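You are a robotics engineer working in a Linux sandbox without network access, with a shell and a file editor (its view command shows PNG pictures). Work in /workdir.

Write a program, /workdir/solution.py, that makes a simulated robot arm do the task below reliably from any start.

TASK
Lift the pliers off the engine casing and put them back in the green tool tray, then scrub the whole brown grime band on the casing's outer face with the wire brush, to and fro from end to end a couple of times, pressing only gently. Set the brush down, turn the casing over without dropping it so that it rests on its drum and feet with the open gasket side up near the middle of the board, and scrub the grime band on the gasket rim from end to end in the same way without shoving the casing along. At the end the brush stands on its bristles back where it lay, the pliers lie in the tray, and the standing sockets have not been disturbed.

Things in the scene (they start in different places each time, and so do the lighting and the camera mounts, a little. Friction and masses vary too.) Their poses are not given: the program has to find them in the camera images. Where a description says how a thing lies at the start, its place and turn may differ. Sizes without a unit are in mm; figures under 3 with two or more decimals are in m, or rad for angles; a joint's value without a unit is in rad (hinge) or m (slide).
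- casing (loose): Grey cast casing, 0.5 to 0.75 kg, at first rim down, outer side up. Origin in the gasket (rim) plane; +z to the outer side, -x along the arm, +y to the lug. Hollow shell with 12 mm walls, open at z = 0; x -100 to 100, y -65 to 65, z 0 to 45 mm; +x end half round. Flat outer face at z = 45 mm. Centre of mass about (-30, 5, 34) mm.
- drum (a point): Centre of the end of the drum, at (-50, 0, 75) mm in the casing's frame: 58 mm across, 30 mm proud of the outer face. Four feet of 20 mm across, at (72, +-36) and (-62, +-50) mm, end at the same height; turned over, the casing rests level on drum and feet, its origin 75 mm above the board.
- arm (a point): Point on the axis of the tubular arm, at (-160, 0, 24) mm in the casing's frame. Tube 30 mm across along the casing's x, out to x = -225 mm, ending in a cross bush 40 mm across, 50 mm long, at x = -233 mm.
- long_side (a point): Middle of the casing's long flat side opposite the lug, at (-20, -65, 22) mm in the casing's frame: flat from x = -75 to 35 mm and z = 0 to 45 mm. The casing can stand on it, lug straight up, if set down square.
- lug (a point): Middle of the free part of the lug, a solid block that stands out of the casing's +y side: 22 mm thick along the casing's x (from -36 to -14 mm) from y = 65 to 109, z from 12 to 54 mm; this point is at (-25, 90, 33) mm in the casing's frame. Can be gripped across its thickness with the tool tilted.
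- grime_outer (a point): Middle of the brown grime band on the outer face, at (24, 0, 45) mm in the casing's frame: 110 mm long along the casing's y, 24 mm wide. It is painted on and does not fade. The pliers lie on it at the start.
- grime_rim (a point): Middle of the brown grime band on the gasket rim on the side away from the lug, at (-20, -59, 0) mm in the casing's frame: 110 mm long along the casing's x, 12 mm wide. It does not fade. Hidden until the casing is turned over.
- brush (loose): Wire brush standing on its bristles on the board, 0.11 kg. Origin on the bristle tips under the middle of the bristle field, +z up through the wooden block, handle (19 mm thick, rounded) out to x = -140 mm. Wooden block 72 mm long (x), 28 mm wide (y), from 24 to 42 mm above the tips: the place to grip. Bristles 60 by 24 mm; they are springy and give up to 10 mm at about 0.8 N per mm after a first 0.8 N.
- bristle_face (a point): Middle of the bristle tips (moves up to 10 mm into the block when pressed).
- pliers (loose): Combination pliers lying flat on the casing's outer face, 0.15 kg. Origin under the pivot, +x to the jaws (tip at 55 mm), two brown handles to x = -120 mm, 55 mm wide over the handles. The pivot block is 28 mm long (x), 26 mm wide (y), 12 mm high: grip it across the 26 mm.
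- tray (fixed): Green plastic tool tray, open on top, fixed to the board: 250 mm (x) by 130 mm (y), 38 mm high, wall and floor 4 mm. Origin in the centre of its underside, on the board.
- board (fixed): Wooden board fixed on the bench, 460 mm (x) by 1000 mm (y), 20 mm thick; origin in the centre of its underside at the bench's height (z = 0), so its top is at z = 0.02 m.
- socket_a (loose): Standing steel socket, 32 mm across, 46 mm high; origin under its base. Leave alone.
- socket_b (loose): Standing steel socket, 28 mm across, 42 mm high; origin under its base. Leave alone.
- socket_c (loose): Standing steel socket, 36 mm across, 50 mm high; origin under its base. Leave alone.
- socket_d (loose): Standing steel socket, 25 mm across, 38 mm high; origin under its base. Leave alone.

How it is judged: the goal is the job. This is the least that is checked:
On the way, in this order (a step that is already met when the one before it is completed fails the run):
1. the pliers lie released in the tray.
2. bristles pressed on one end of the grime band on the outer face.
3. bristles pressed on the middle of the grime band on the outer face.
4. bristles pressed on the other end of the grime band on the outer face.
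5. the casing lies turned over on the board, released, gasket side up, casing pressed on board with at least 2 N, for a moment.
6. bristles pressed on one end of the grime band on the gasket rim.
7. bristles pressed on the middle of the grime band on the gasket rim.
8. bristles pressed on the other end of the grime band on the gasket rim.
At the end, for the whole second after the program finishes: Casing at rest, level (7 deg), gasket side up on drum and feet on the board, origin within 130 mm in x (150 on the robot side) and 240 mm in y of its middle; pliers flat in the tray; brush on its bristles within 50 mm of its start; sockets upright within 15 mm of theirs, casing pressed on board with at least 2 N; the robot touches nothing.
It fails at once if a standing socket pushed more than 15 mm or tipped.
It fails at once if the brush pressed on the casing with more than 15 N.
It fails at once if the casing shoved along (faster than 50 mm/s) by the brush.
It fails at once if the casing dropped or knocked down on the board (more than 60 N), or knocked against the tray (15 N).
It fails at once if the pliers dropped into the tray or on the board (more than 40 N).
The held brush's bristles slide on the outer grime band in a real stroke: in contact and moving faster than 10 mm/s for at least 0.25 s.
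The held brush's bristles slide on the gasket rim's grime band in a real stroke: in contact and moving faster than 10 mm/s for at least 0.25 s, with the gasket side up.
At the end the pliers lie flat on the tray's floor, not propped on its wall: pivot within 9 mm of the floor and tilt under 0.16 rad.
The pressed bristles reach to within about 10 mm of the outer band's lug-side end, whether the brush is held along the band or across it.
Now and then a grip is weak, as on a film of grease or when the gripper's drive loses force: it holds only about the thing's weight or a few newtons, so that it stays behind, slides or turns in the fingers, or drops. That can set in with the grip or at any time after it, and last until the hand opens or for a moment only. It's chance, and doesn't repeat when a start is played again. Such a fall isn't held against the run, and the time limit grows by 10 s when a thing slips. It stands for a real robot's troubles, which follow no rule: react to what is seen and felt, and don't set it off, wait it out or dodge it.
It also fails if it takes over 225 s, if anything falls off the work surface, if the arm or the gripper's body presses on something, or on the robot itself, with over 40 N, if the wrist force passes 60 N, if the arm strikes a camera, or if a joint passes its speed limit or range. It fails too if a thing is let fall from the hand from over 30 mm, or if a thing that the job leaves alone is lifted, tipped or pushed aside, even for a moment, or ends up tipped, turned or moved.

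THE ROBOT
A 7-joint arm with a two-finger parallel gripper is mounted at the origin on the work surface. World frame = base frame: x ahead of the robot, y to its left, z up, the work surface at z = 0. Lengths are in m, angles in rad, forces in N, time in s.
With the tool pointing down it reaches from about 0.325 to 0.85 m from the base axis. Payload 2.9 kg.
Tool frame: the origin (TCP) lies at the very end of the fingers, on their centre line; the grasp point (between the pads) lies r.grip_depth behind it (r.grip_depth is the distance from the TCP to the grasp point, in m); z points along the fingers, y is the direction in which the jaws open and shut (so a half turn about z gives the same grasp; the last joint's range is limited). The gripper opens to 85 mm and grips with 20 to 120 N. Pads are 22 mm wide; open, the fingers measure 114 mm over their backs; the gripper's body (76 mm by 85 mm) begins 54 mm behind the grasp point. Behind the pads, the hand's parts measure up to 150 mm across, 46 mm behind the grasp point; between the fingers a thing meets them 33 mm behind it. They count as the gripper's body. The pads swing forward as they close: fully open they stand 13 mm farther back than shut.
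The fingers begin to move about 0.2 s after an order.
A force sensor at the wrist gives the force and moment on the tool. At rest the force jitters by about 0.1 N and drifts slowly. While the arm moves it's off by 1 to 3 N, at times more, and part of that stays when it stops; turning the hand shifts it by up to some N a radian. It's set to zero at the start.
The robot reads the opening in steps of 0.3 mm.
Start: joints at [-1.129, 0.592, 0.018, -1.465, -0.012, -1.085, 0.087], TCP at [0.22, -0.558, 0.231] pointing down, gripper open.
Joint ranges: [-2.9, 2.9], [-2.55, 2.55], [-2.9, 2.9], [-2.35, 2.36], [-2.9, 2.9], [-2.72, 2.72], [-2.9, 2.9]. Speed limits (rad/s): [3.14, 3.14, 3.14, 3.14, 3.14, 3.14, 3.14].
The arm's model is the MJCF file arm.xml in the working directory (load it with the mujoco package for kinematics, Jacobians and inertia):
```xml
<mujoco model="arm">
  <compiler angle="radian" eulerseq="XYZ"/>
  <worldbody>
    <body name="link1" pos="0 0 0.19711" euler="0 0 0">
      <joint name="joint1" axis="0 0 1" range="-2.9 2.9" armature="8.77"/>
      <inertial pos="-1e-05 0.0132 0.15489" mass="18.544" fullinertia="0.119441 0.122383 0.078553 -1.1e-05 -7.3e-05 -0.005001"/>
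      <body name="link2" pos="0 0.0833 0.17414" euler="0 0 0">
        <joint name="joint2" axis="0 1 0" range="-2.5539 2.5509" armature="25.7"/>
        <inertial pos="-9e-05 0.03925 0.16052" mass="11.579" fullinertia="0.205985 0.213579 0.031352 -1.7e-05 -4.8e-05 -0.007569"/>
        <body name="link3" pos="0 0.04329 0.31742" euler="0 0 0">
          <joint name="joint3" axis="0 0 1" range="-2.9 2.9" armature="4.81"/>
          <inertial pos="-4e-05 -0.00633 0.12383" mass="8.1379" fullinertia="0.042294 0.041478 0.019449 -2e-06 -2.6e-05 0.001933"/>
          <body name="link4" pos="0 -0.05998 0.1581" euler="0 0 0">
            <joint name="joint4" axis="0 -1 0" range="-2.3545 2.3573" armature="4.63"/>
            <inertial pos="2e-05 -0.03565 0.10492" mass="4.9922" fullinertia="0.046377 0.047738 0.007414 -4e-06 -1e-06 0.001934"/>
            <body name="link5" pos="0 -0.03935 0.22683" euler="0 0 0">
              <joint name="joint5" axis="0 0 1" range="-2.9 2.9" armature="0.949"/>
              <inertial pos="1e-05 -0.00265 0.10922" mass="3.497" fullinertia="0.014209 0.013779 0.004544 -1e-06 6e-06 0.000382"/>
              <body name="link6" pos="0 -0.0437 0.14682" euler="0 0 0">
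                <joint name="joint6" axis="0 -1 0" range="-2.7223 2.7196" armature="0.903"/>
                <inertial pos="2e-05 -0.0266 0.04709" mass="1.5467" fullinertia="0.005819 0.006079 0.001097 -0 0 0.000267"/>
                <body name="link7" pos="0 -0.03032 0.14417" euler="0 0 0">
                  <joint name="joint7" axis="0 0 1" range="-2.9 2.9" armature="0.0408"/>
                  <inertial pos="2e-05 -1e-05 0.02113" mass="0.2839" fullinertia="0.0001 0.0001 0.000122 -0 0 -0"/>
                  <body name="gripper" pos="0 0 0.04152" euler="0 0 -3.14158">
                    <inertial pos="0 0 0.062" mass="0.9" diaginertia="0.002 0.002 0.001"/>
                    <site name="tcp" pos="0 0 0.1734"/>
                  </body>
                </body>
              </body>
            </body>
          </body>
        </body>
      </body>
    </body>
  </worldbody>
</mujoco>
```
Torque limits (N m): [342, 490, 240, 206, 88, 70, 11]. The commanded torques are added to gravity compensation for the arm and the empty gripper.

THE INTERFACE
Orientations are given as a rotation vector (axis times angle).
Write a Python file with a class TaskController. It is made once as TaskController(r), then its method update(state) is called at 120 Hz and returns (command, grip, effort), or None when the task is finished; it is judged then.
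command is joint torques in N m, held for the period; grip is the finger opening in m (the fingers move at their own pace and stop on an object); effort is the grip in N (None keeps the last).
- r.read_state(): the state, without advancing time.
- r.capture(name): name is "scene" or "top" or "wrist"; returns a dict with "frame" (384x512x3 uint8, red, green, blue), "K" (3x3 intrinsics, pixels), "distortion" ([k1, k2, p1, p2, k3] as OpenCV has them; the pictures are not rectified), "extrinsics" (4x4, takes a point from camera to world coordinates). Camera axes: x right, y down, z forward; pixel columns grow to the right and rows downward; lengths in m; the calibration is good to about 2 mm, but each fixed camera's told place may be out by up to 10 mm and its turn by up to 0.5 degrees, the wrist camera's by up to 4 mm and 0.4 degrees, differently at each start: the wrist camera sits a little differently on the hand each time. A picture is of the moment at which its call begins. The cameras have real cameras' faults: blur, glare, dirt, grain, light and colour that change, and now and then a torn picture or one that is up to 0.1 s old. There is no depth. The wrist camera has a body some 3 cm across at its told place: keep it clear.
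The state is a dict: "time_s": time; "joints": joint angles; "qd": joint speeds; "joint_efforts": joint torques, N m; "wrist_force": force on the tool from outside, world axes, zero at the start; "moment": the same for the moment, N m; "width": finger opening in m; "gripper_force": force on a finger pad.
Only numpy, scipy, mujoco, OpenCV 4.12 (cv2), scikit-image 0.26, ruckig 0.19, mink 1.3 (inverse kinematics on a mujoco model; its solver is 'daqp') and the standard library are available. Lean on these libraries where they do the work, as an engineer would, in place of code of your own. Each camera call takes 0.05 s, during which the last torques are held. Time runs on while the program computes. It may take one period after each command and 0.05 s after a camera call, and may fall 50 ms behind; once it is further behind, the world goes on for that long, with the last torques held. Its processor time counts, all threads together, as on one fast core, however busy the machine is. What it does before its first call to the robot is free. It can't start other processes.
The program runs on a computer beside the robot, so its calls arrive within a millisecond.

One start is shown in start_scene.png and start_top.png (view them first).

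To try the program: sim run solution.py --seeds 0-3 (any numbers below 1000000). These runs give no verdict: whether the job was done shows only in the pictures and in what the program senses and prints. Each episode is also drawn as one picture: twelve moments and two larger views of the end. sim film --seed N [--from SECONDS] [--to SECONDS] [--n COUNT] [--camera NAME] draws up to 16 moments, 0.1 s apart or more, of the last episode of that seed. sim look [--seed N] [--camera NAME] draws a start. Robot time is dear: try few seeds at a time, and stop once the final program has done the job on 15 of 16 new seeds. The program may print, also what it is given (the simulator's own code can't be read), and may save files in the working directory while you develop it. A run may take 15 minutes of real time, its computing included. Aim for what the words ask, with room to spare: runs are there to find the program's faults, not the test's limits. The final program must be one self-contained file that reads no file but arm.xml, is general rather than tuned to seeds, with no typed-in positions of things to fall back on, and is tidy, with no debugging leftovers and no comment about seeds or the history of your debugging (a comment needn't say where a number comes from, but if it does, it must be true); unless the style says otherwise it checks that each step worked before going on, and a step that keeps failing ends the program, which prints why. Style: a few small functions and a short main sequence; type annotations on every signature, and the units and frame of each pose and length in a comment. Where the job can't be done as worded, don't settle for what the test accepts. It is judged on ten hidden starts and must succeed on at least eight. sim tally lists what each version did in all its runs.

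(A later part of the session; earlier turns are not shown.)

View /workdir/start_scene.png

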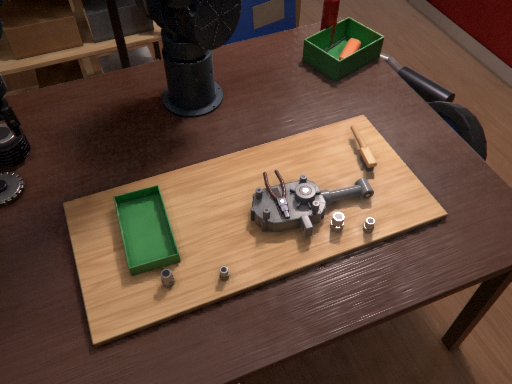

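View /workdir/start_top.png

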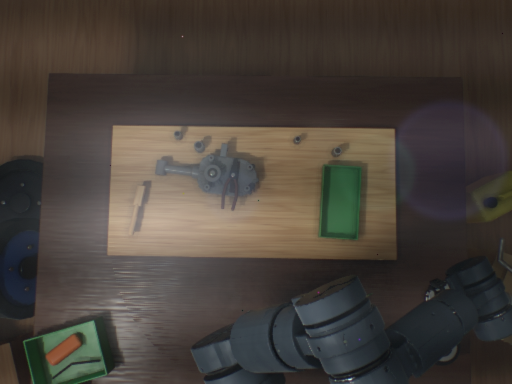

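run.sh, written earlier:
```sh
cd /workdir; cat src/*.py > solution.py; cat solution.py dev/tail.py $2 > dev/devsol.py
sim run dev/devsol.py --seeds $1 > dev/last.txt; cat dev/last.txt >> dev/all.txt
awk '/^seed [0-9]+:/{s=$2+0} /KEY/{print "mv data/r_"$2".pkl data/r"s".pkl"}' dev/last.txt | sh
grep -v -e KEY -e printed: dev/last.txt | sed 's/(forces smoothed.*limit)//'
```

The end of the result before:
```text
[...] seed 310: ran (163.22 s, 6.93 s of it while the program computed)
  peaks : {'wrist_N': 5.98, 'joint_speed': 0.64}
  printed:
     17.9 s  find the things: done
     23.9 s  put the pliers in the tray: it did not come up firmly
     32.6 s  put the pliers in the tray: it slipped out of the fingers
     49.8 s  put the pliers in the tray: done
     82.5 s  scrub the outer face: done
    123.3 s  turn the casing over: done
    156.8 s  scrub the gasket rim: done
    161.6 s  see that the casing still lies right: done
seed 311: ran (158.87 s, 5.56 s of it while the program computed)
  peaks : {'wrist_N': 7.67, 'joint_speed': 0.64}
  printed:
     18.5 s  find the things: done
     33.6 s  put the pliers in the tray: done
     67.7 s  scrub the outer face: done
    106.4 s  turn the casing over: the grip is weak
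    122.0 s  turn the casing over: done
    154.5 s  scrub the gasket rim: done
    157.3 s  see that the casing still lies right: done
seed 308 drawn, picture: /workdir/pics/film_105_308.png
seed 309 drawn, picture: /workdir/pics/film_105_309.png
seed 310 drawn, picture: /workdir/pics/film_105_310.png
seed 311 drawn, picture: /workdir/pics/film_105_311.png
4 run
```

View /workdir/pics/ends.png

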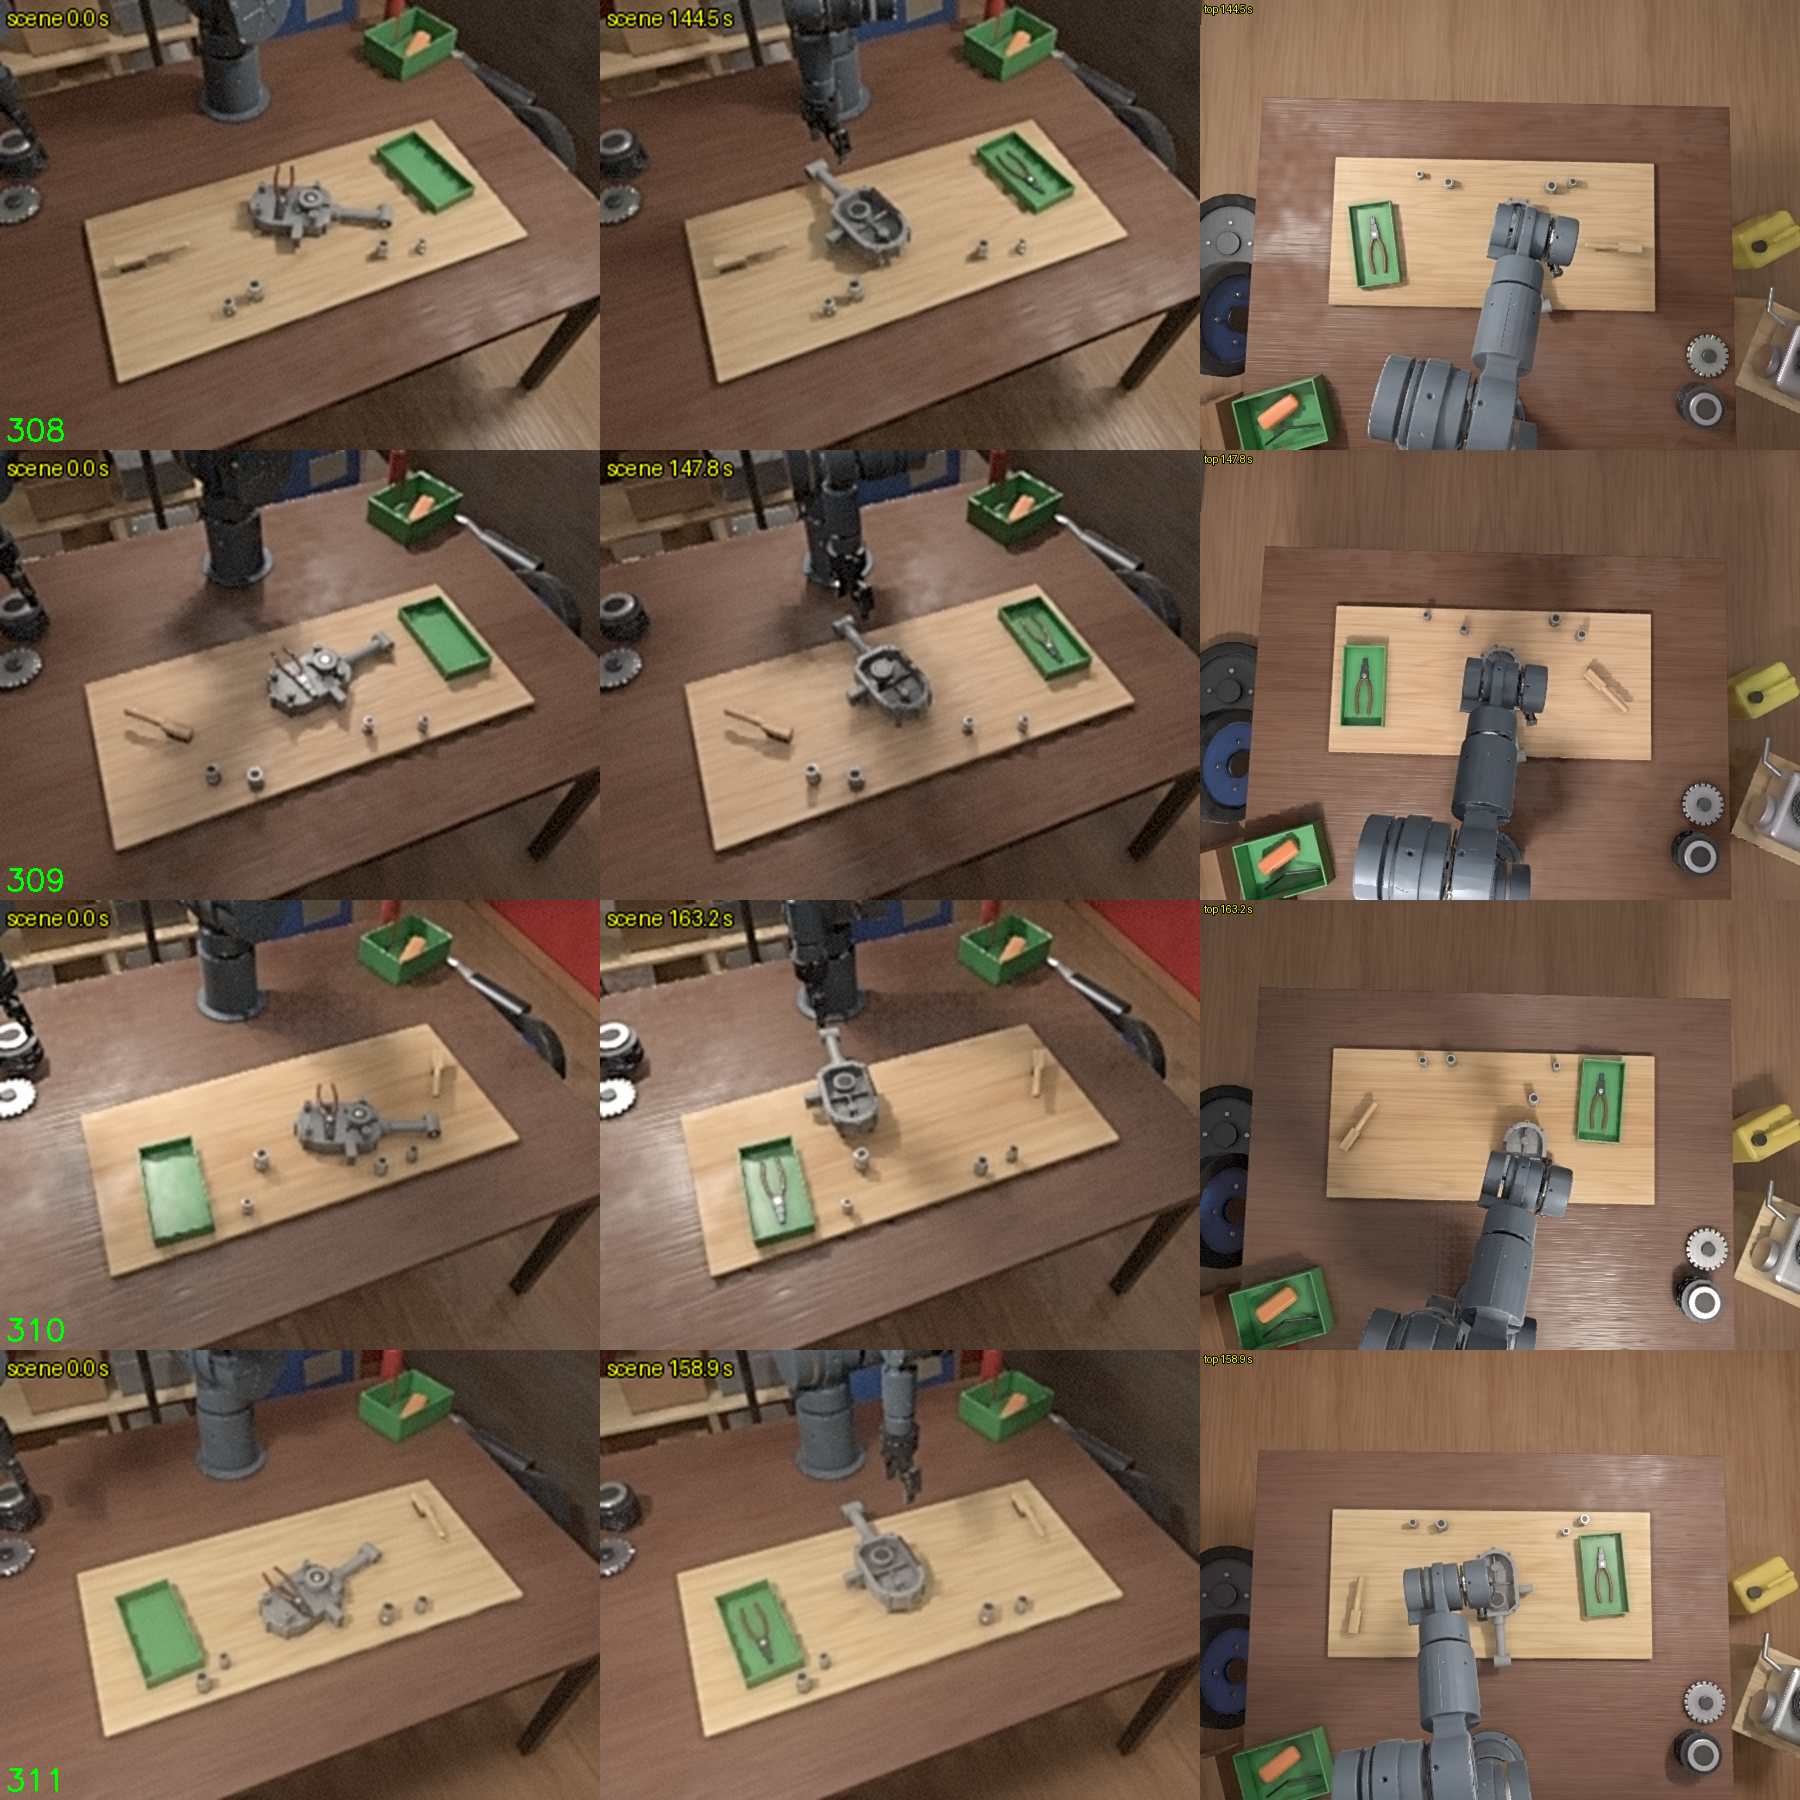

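```bash
cd /workdir && sim film --seed 310 --from 21.8 --to 24.8 --n 12 --camera wrist; sim film --seed 310 --from 30.4 --to 33.4 --n 12 --camera wrist; sim film --seed 300 --from 22.2 --to 26 --n 12 --camera wrist;  sim film --seed 305 --from 21.7 --to 25.5 --n 12 --camera wrist; python - <<'E'
import glob,os,cv2,numpy as np
F=sorted(glob.glob('/workdir/pics/part_*'),key=os.path.getmtime)[-4:];I=[cv2.imread(f) for f in F];print(F,I[0].shape)
m=np.vstack([np.hstack(I[:2]),np.hstack(I[2:])]);k=2400/m.shape[1];cv2.imwrite('/workdir/pics/m.png',cv2.resize(m,None,fx=k,fy=k,interpolation=cv2.INTER_AREA))
E
```

View /workdir/pics/m.png

```text
picture: /workdir/pics/part_5_310.png
picture: /workdir/pics/part_6_310.png
picture: /workdir/pics/part_7_300.png
picture: /workdir/pics/part_8_305.png
['/workdir/pics/part_5_310.png', '/workdir/pics/part_6_310.png', '/workdir/pics/part_7_300.png', '/workdir/pics/part_8_305.png'] (675, 1200, 3)
```

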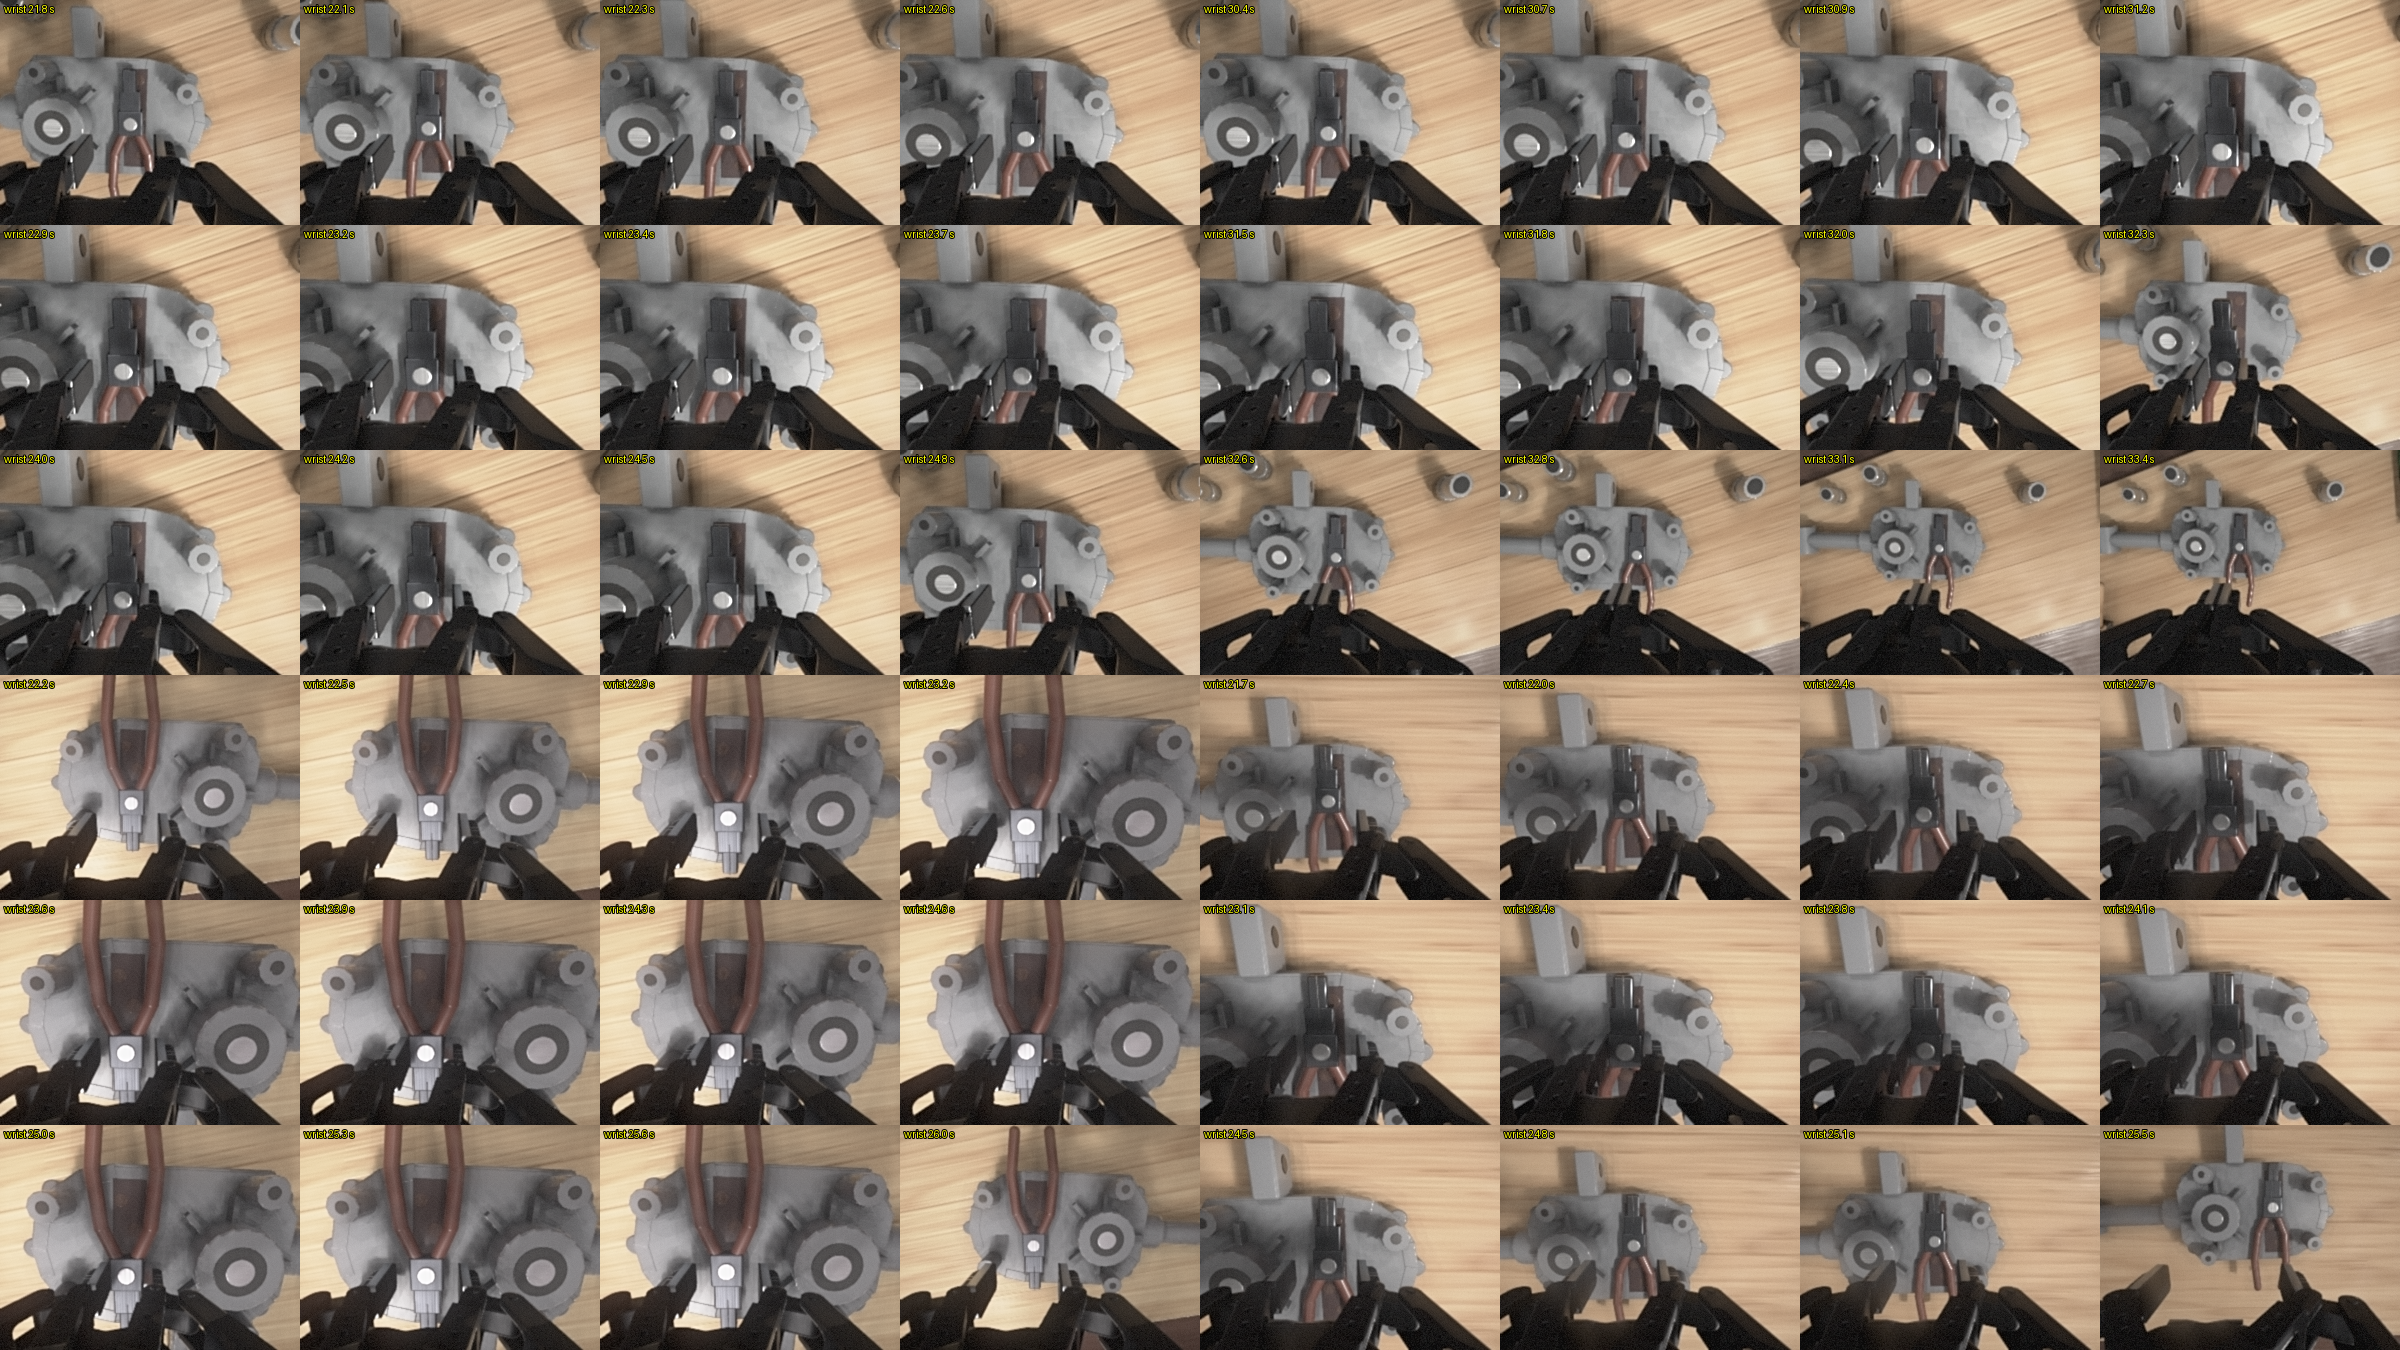

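```bash
cd /workdir && cat > dev/only_pliers.py <<'E'

def job(cell):
    yield from survey(cell)
    yield from insist(cell, 'pliers', lambda again: stow_pliers(cell, again))
E
for s in 300 305 310; do sh dev/run.sh $s dev/only_pliers.py | grep -v -e 'pic [57]$' -e drawn; done; python - <<'E'
import pickle,numpy as np
for s in (300,305,310,31):
    log=pickle.load(open(f'/workdir/data/r{s}.pkl','rb'))[0]
    i=next(k for k,l in enumerate(log) if l['held'])
    print(s,[round(l['gripper_force']) for l in log[i:i+80:4]],np.ptp([l['width'] for l in log[i:i+60]]).round(4),max(np.linalg.norm(l['wrist_force']) for l in log[i:i+80]).round(1))
E
```

```text
seed 300: ran (34.72 s, 4.38 s of it while the program computed)
  peaks : {'wrist_N': 5.47, 'joint_speed': 0.63}
        seen brush 0.29 [ 436.1 -416.3   20.  -169.1    0.     0. ] pic 11
        seen pliers 0.28 [571.9 291.9  24.  176.8   0.    0. ] pic 14
     33.3 s  pliers: done
1 run
seed 305: ran (34.72 s, 4.45 s of it while the program computed)
  peaks : {'wrist_N': 4.47, 'joint_speed': 0.63}
        seen brush 0.31 [ 533.8 -399.1   20.    -7.8    0.     0. ] pic 11
        seen pliers 0.31 [557.9 385.2  24.   -7.7   0.    0. ] pic 14
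     33.3 s  pliers: done
1 run
seed 310: ran (42.65 s, 5.23 s of it while the program computed)
  peaks : {'wrist_N': 5.1, 'joint_speed': 0.64}
        seen brush 0.44 [506.3 425.1  20.  147.3   0.    0. ] pic 11
        WEAK 23.61 0.0257
     23.7 s  pliers: it did not come up firmly
        weak over 23.91 0.0257
        seen pliers 0.4 [605.8  63.3  65.  -18.4   0.    0. ] pic 14
        WEAK 34.13 0.0257
        weak over 34.2 0.0247
        seen pliers 0.32 [ 673.3 -329.5   24.    -2.7    0.     0. ] pic 17
     41.2 s  pliers: done
1 run
300 [21, 27, 30, 29, 30, 30, 30, 30, 30, 30, 30, 30, 30, 30, 30, 30, 30, 30, 30, 30] 0.0003 4.4
305 [21, 27, 30, 29, 29, 30, 30, 30, 30, 30, 30, 30, 30, 30, 30, 30, 30, 30, 30, 30] 0.0003 3.8
310 [21, 27, 30, 30, 29, 11, 9, 7, 7, 7, 7, 7, 7, 7, 7, 7, 7, 7, 7, 7] 0.0005 3.4
31 [21, 27, 30, 30, 30, 25, 8, 4, 4, 4, 4, 4, 5, 4, 4, 4, 4, 16, 0, 6] 0.0008 27.2
```

```bash
cd /workdir && for s in 310 310; do sh dev/run.sh $s dev/only_pliers.py | grep -v -e 'pic [57]$' -e drawn; done; sim run solution.py --seeds 312-315 | sed 's/(forces smoothed.*limit)//'; python dev/ends.py 312 313 314 315
```

View /workdir/pics/ends.png

```text
seed 310: ran (34.86 s, 4.46 s of it while the program computed)
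  peaks : {'wrist_N': 3.25, 'joint_speed': 0.64}
        seen brush 0.44 [506.3 425.2  20.  147.3   0.    0. ] pic 11
        seen pliers 0.32 [ 674.3 -329.5   24.    -2.7    0.     0. ] pic 14
     33.4 s  pliers: done
1 run
seed 310: ran (34.44 s, 4.36 s of it while the program computed)
  peaks : {'wrist_N': 3.77, 'joint_speed': 0.64}
        seen brush 0.45 [506.1 425.3  20.  147.3   0.    0. ] pic 11
        seen pliers 0.32 [ 674.3 -329.5   24.    -2.7    0.     0. ] pic 14
     33.0 s  pliers: done
1 run
seed 312: ran (143.83 s, 5.35 s of it while the program computed)
  peaks : {'wrist_N': 10.51, 'joint_speed': 0.63}
  printed:
     17.8 s  find the things: done
     32.0 s  put the pliers in the tray: done
     64.7 s  scrub the outer face: done
    108.2 s  turn the casing over: done
    139.9 s  scrub the gasket rim: done
    142.2 s  see that the casing still lies right: done
seed 313: ran (130.25 s, 5.25 s of it while the program computed)
  peaks : {'wrist_N': 6.4, 'joint_speed': 0.67}
  printed:
     17.6 s  find the things: done
     32.3 s  put the pliers in the tray: done
     63.7 s  scrub the outer face: done
     96.8 s  turn the casing over: done
    126.9 s  scrub the gasket rim: done
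    128.7 s  see that the casing still lies right: done
seed 314: ran (145.56 s, 13.12 s of it while the program computed)
  peaks : {'wrist_N': 9.38, 'joint_speed': 0.64}
  printed:
     18.6 s  find the things: done
     32.6 s  put the pliers in the tray: done
     64.1 s  scrub the outer face: done
     77.6 s  turn the casing over: the grip is weak
    108.2 s  turn the casing over: done
    138.5 s  scrub the gasket rim: done
    144.0 s  see that the casing still lies right: done
seed 315: ran (143.62 s, 5.47 s of it while the program computed)
  peaks : {'wrist_N': 7.55, 'joint_speed': 0.64}
  printed:
     18.4 s  find the things: done
     33.6 s  put the pliers in the tray: done
     66.3 s  scrub the outer face: done
    108.7 s  turn the casing over: done
    139.7 s  scrub the gasket rim: done
    142.0 s  see that the casing still lies right: done
seed 312 drawn, picture: /workdir/pics/film_114_312.png
seed 313 drawn, picture: /workdir/pics/film_114_313.png
seed 314 drawn, picture: /workdir/pics/film_114_314.png
seed 315 drawn, picture: /workdir/pics/film_114_315.png
4 run
```

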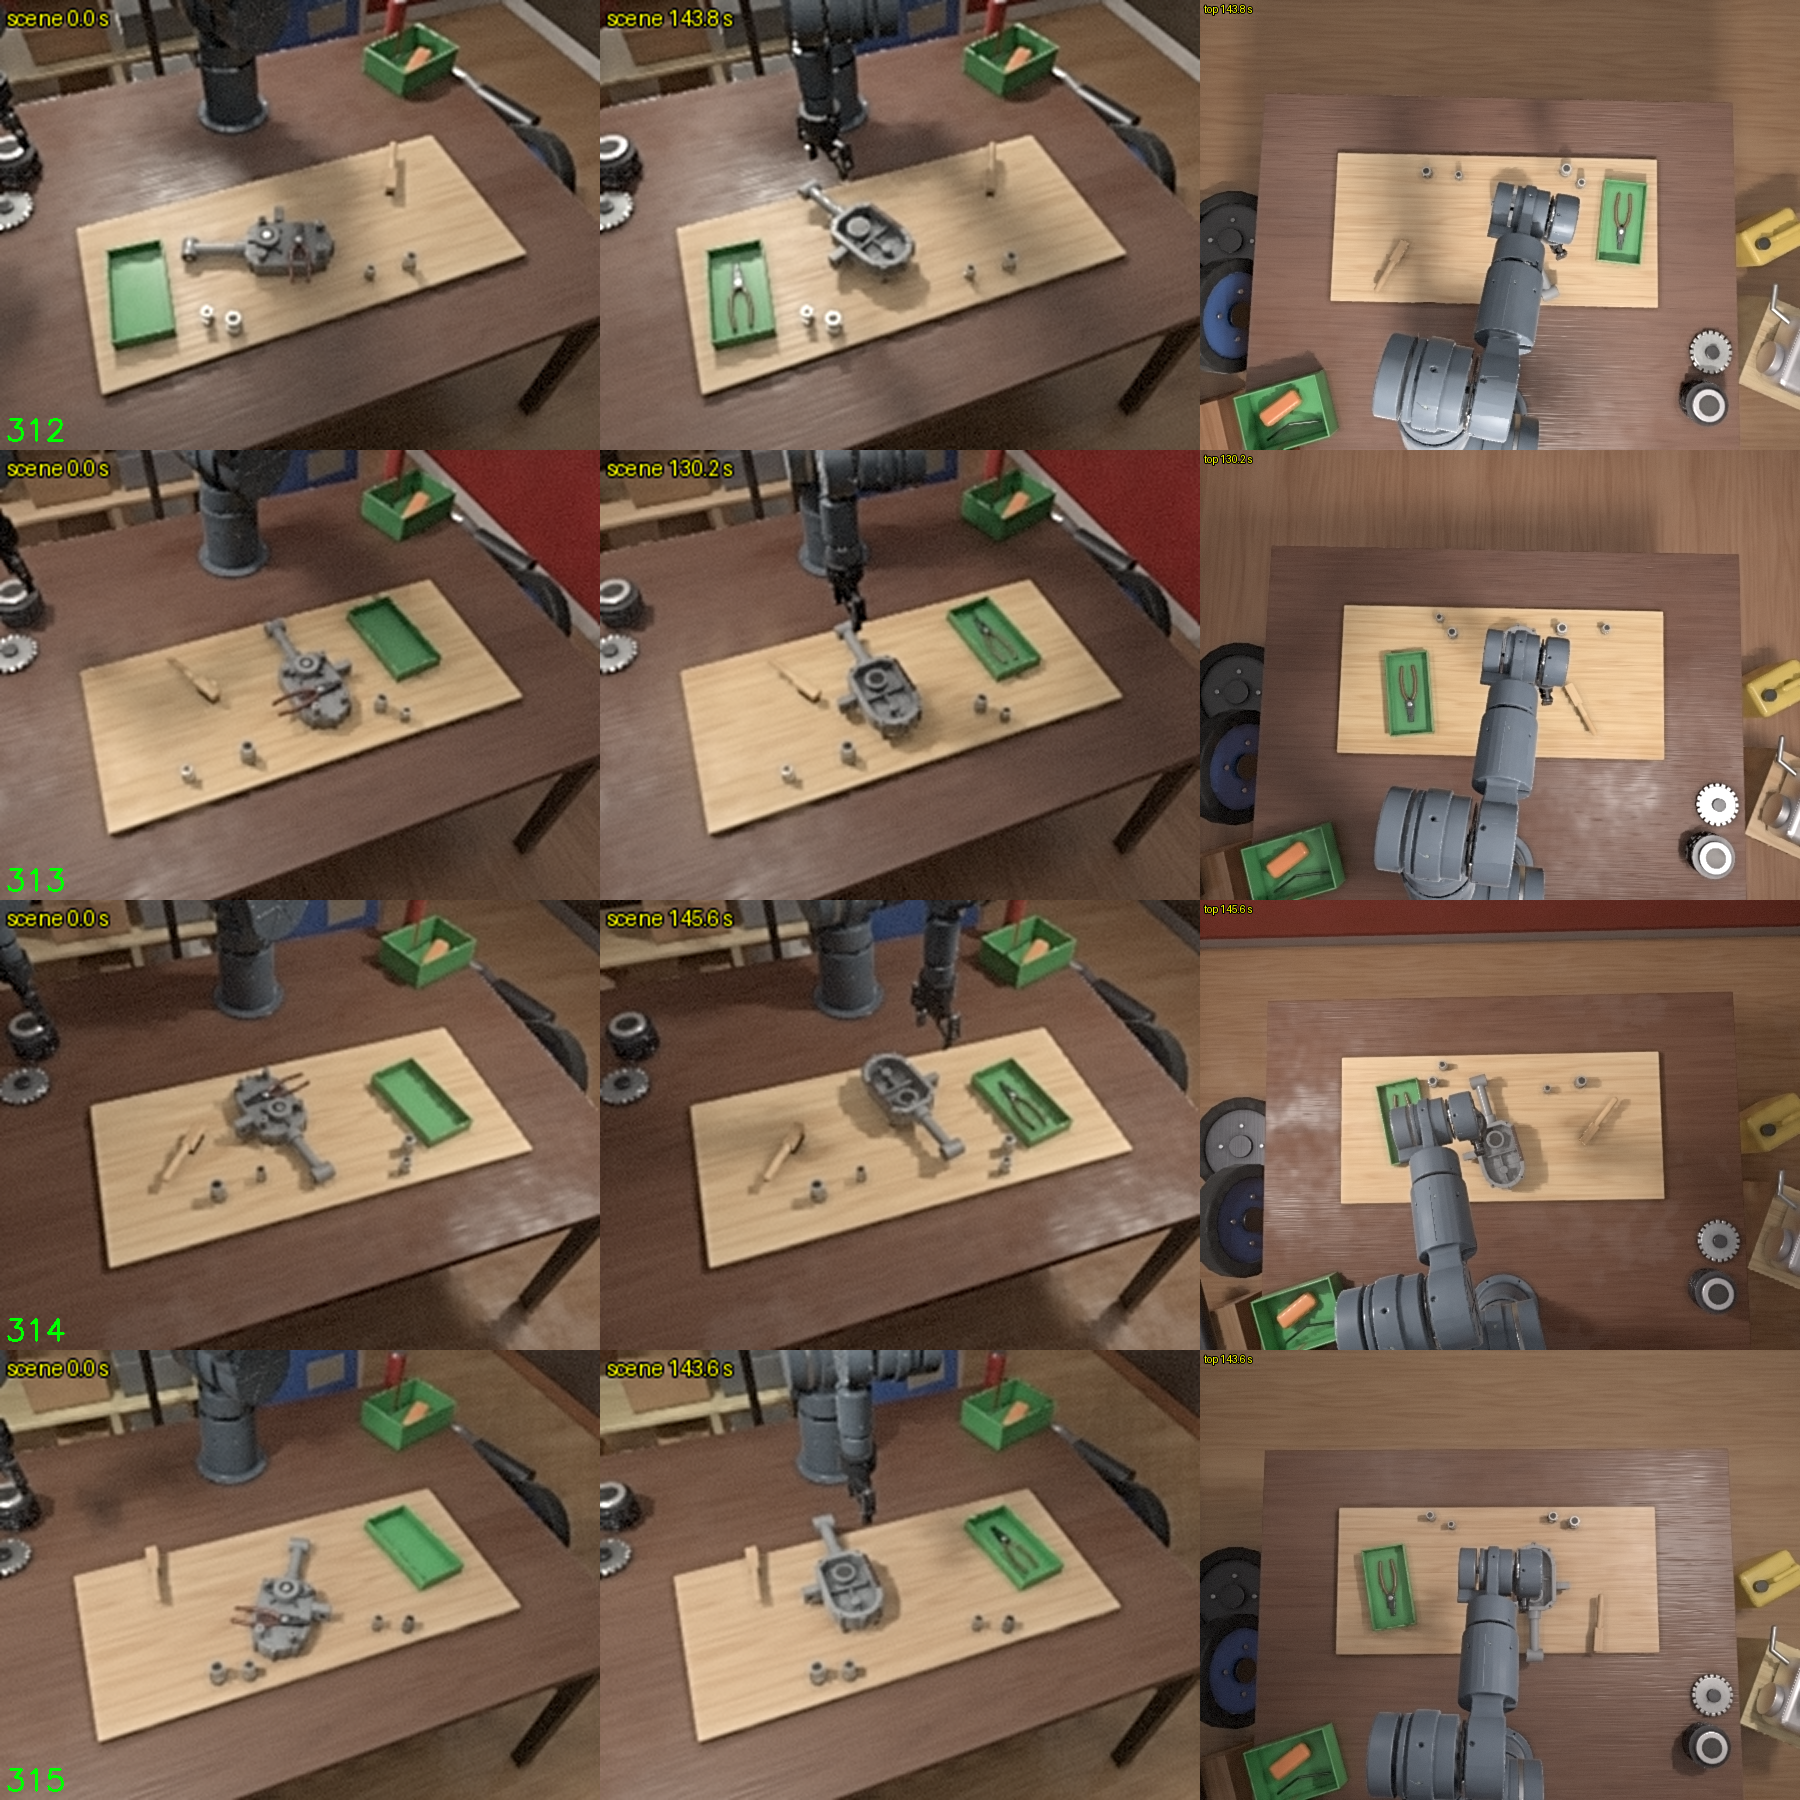

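```bash
cd /workdir && sim film --seed 314 --from 42 --to 52 --n 12 --camera wrist; sim film --seed 314 --from 117 --to 127 --n 12 --camera wrist; python - <<'E'
import glob,os,cv2,numpy as np
F=sorted(glob.glob('/workdir/pics/part_*'),key=os.path.getmtime)[-2:];cv2.imwrite('/workdir/pics/m.png',np.vstack([cv2.imread(f) for f in F]))
E
sim tally | tail -14; cat src/*.py | cmp - solution.py; wc -l solution.py; grep -n -i -E 'seed|debug|pickle|open\(|print\(|TODO' solution.py
```

View /workdir/pics/m.png

```text
picture: /workdir/pics/part_9_314.png
picture: /workdir/pics/part_10_314.png
versions 1-7: 32 runs
version 8, dev/devsol.py: 3 runs, on seeds 2-3,5; peak wrist force 10 N, highest fall 0 mm, largest shift of a thing to be left alone 282 mm
version 9, dev/devsol.py: 8 runs, on seeds 0-1,4,6-10; peak wrist force 60 N, highest fall 0 mm, largest shift of a thing to be left alone 20 mm
version 10, dev/devsol.py: 4 runs, on seeds 1,6,8,11; peak wrist force 25 N, highest fall 2 mm, largest shift of a thing to be left alone 13 mm
version 11, dev/devsol.py: 6 runs, on seeds 12-17; peak wrist force 9 N, highest fall 162 mm, largest shift of a thing to be left alone 2 mm
version 12, dev/devsol.py: 6 runs, on seeds 18-23; peak wrist force 8 N, highest fall 75 mm, largest shift of a thing to be left alone 385 mm
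version 13, dev/devsol.py: 4 runs, on seeds 22,24-26; peak wrist force 10 N, highest fall 20 mm, largest shift of a thing to be left alone 417 mm
version 14, dev/devsol.py: 4 runs, on seeds 26-29; peak wrist force 30 N, highest fall 52 mm, largest shift of a thing to be left alone 362 mm
version 15, dev/devsol.py: 8 runs, on seeds 29-36; peak wrist force 11 N, highest fall 0 mm, largest shift of a thing to be left alone 12 mm
version 16, solution.py: 4 runs, on seeds 100-103; peak wrist force 9 N, highest fall 0 mm, largest shift of a thing to be left alone 302 mm
version 17, dev/devsol.py: 13 runs, on seeds 100,200-211; peak wrist force 2 N, highest fall 0 mm, largest shift of a thing to be left alone 0 mm
version 18, solution.py as it stands: 17 runs, on seeds 100,300-315; peak wrist force 12 N, highest fall 44 mm, largest shift of a thing to be left alone 4 mm
version 19, dev/devsol.py: 5 runs, on seeds 300,305,310; peak wrist force 6 N, highest fall 0 mm, largest shift of a thing to be left alone 0 mm
1458 solution.py
1134:            print(f"{arm.state['time_s']:5.1f} s  the brush slipped; gripping it afresh")
1237:def footprint(stances: Iterable[Array], points: Array = CASING.cloud) -> Array:
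1252:    body = np.abs(placed(footprint(stances, CASING.parts[0]), sites) - cell.board[:2, 3]).max(axis=1)
1253:    end = np.abs(placed(footprint(stances[:1], np.zeros((1, 3))), sites)[:, 0] - cell.board[:2, 3])
1257:    ground = footprint([*stances, np.array([0, 0, 0, roll, 0])])
1274:    ground = footprint([np.array([0, 0, 0, start[3], 0])])
1424:            print(f"{cell.arm.state['time_s']:5.1f} s  {name}: done")
1427:            print(f"{cell.arm.state['time_s']:5.1f} s  {name}: {setback}")
1428:    print(f"giving up: could not {name} in {TRIES} tries")
```

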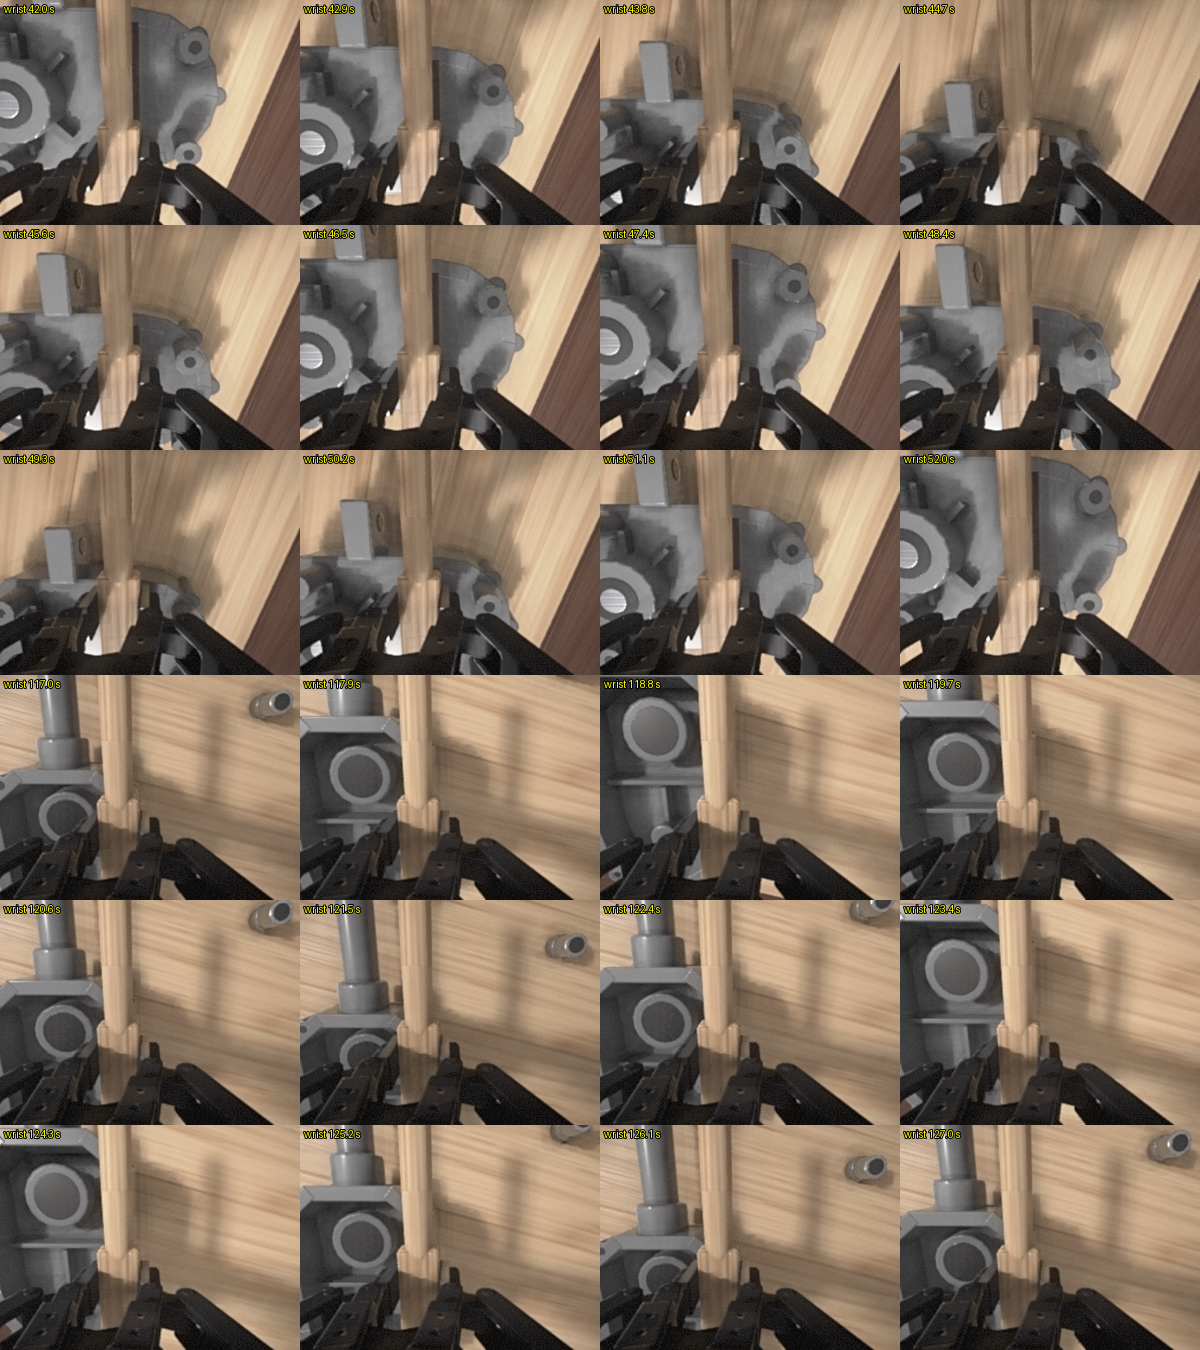

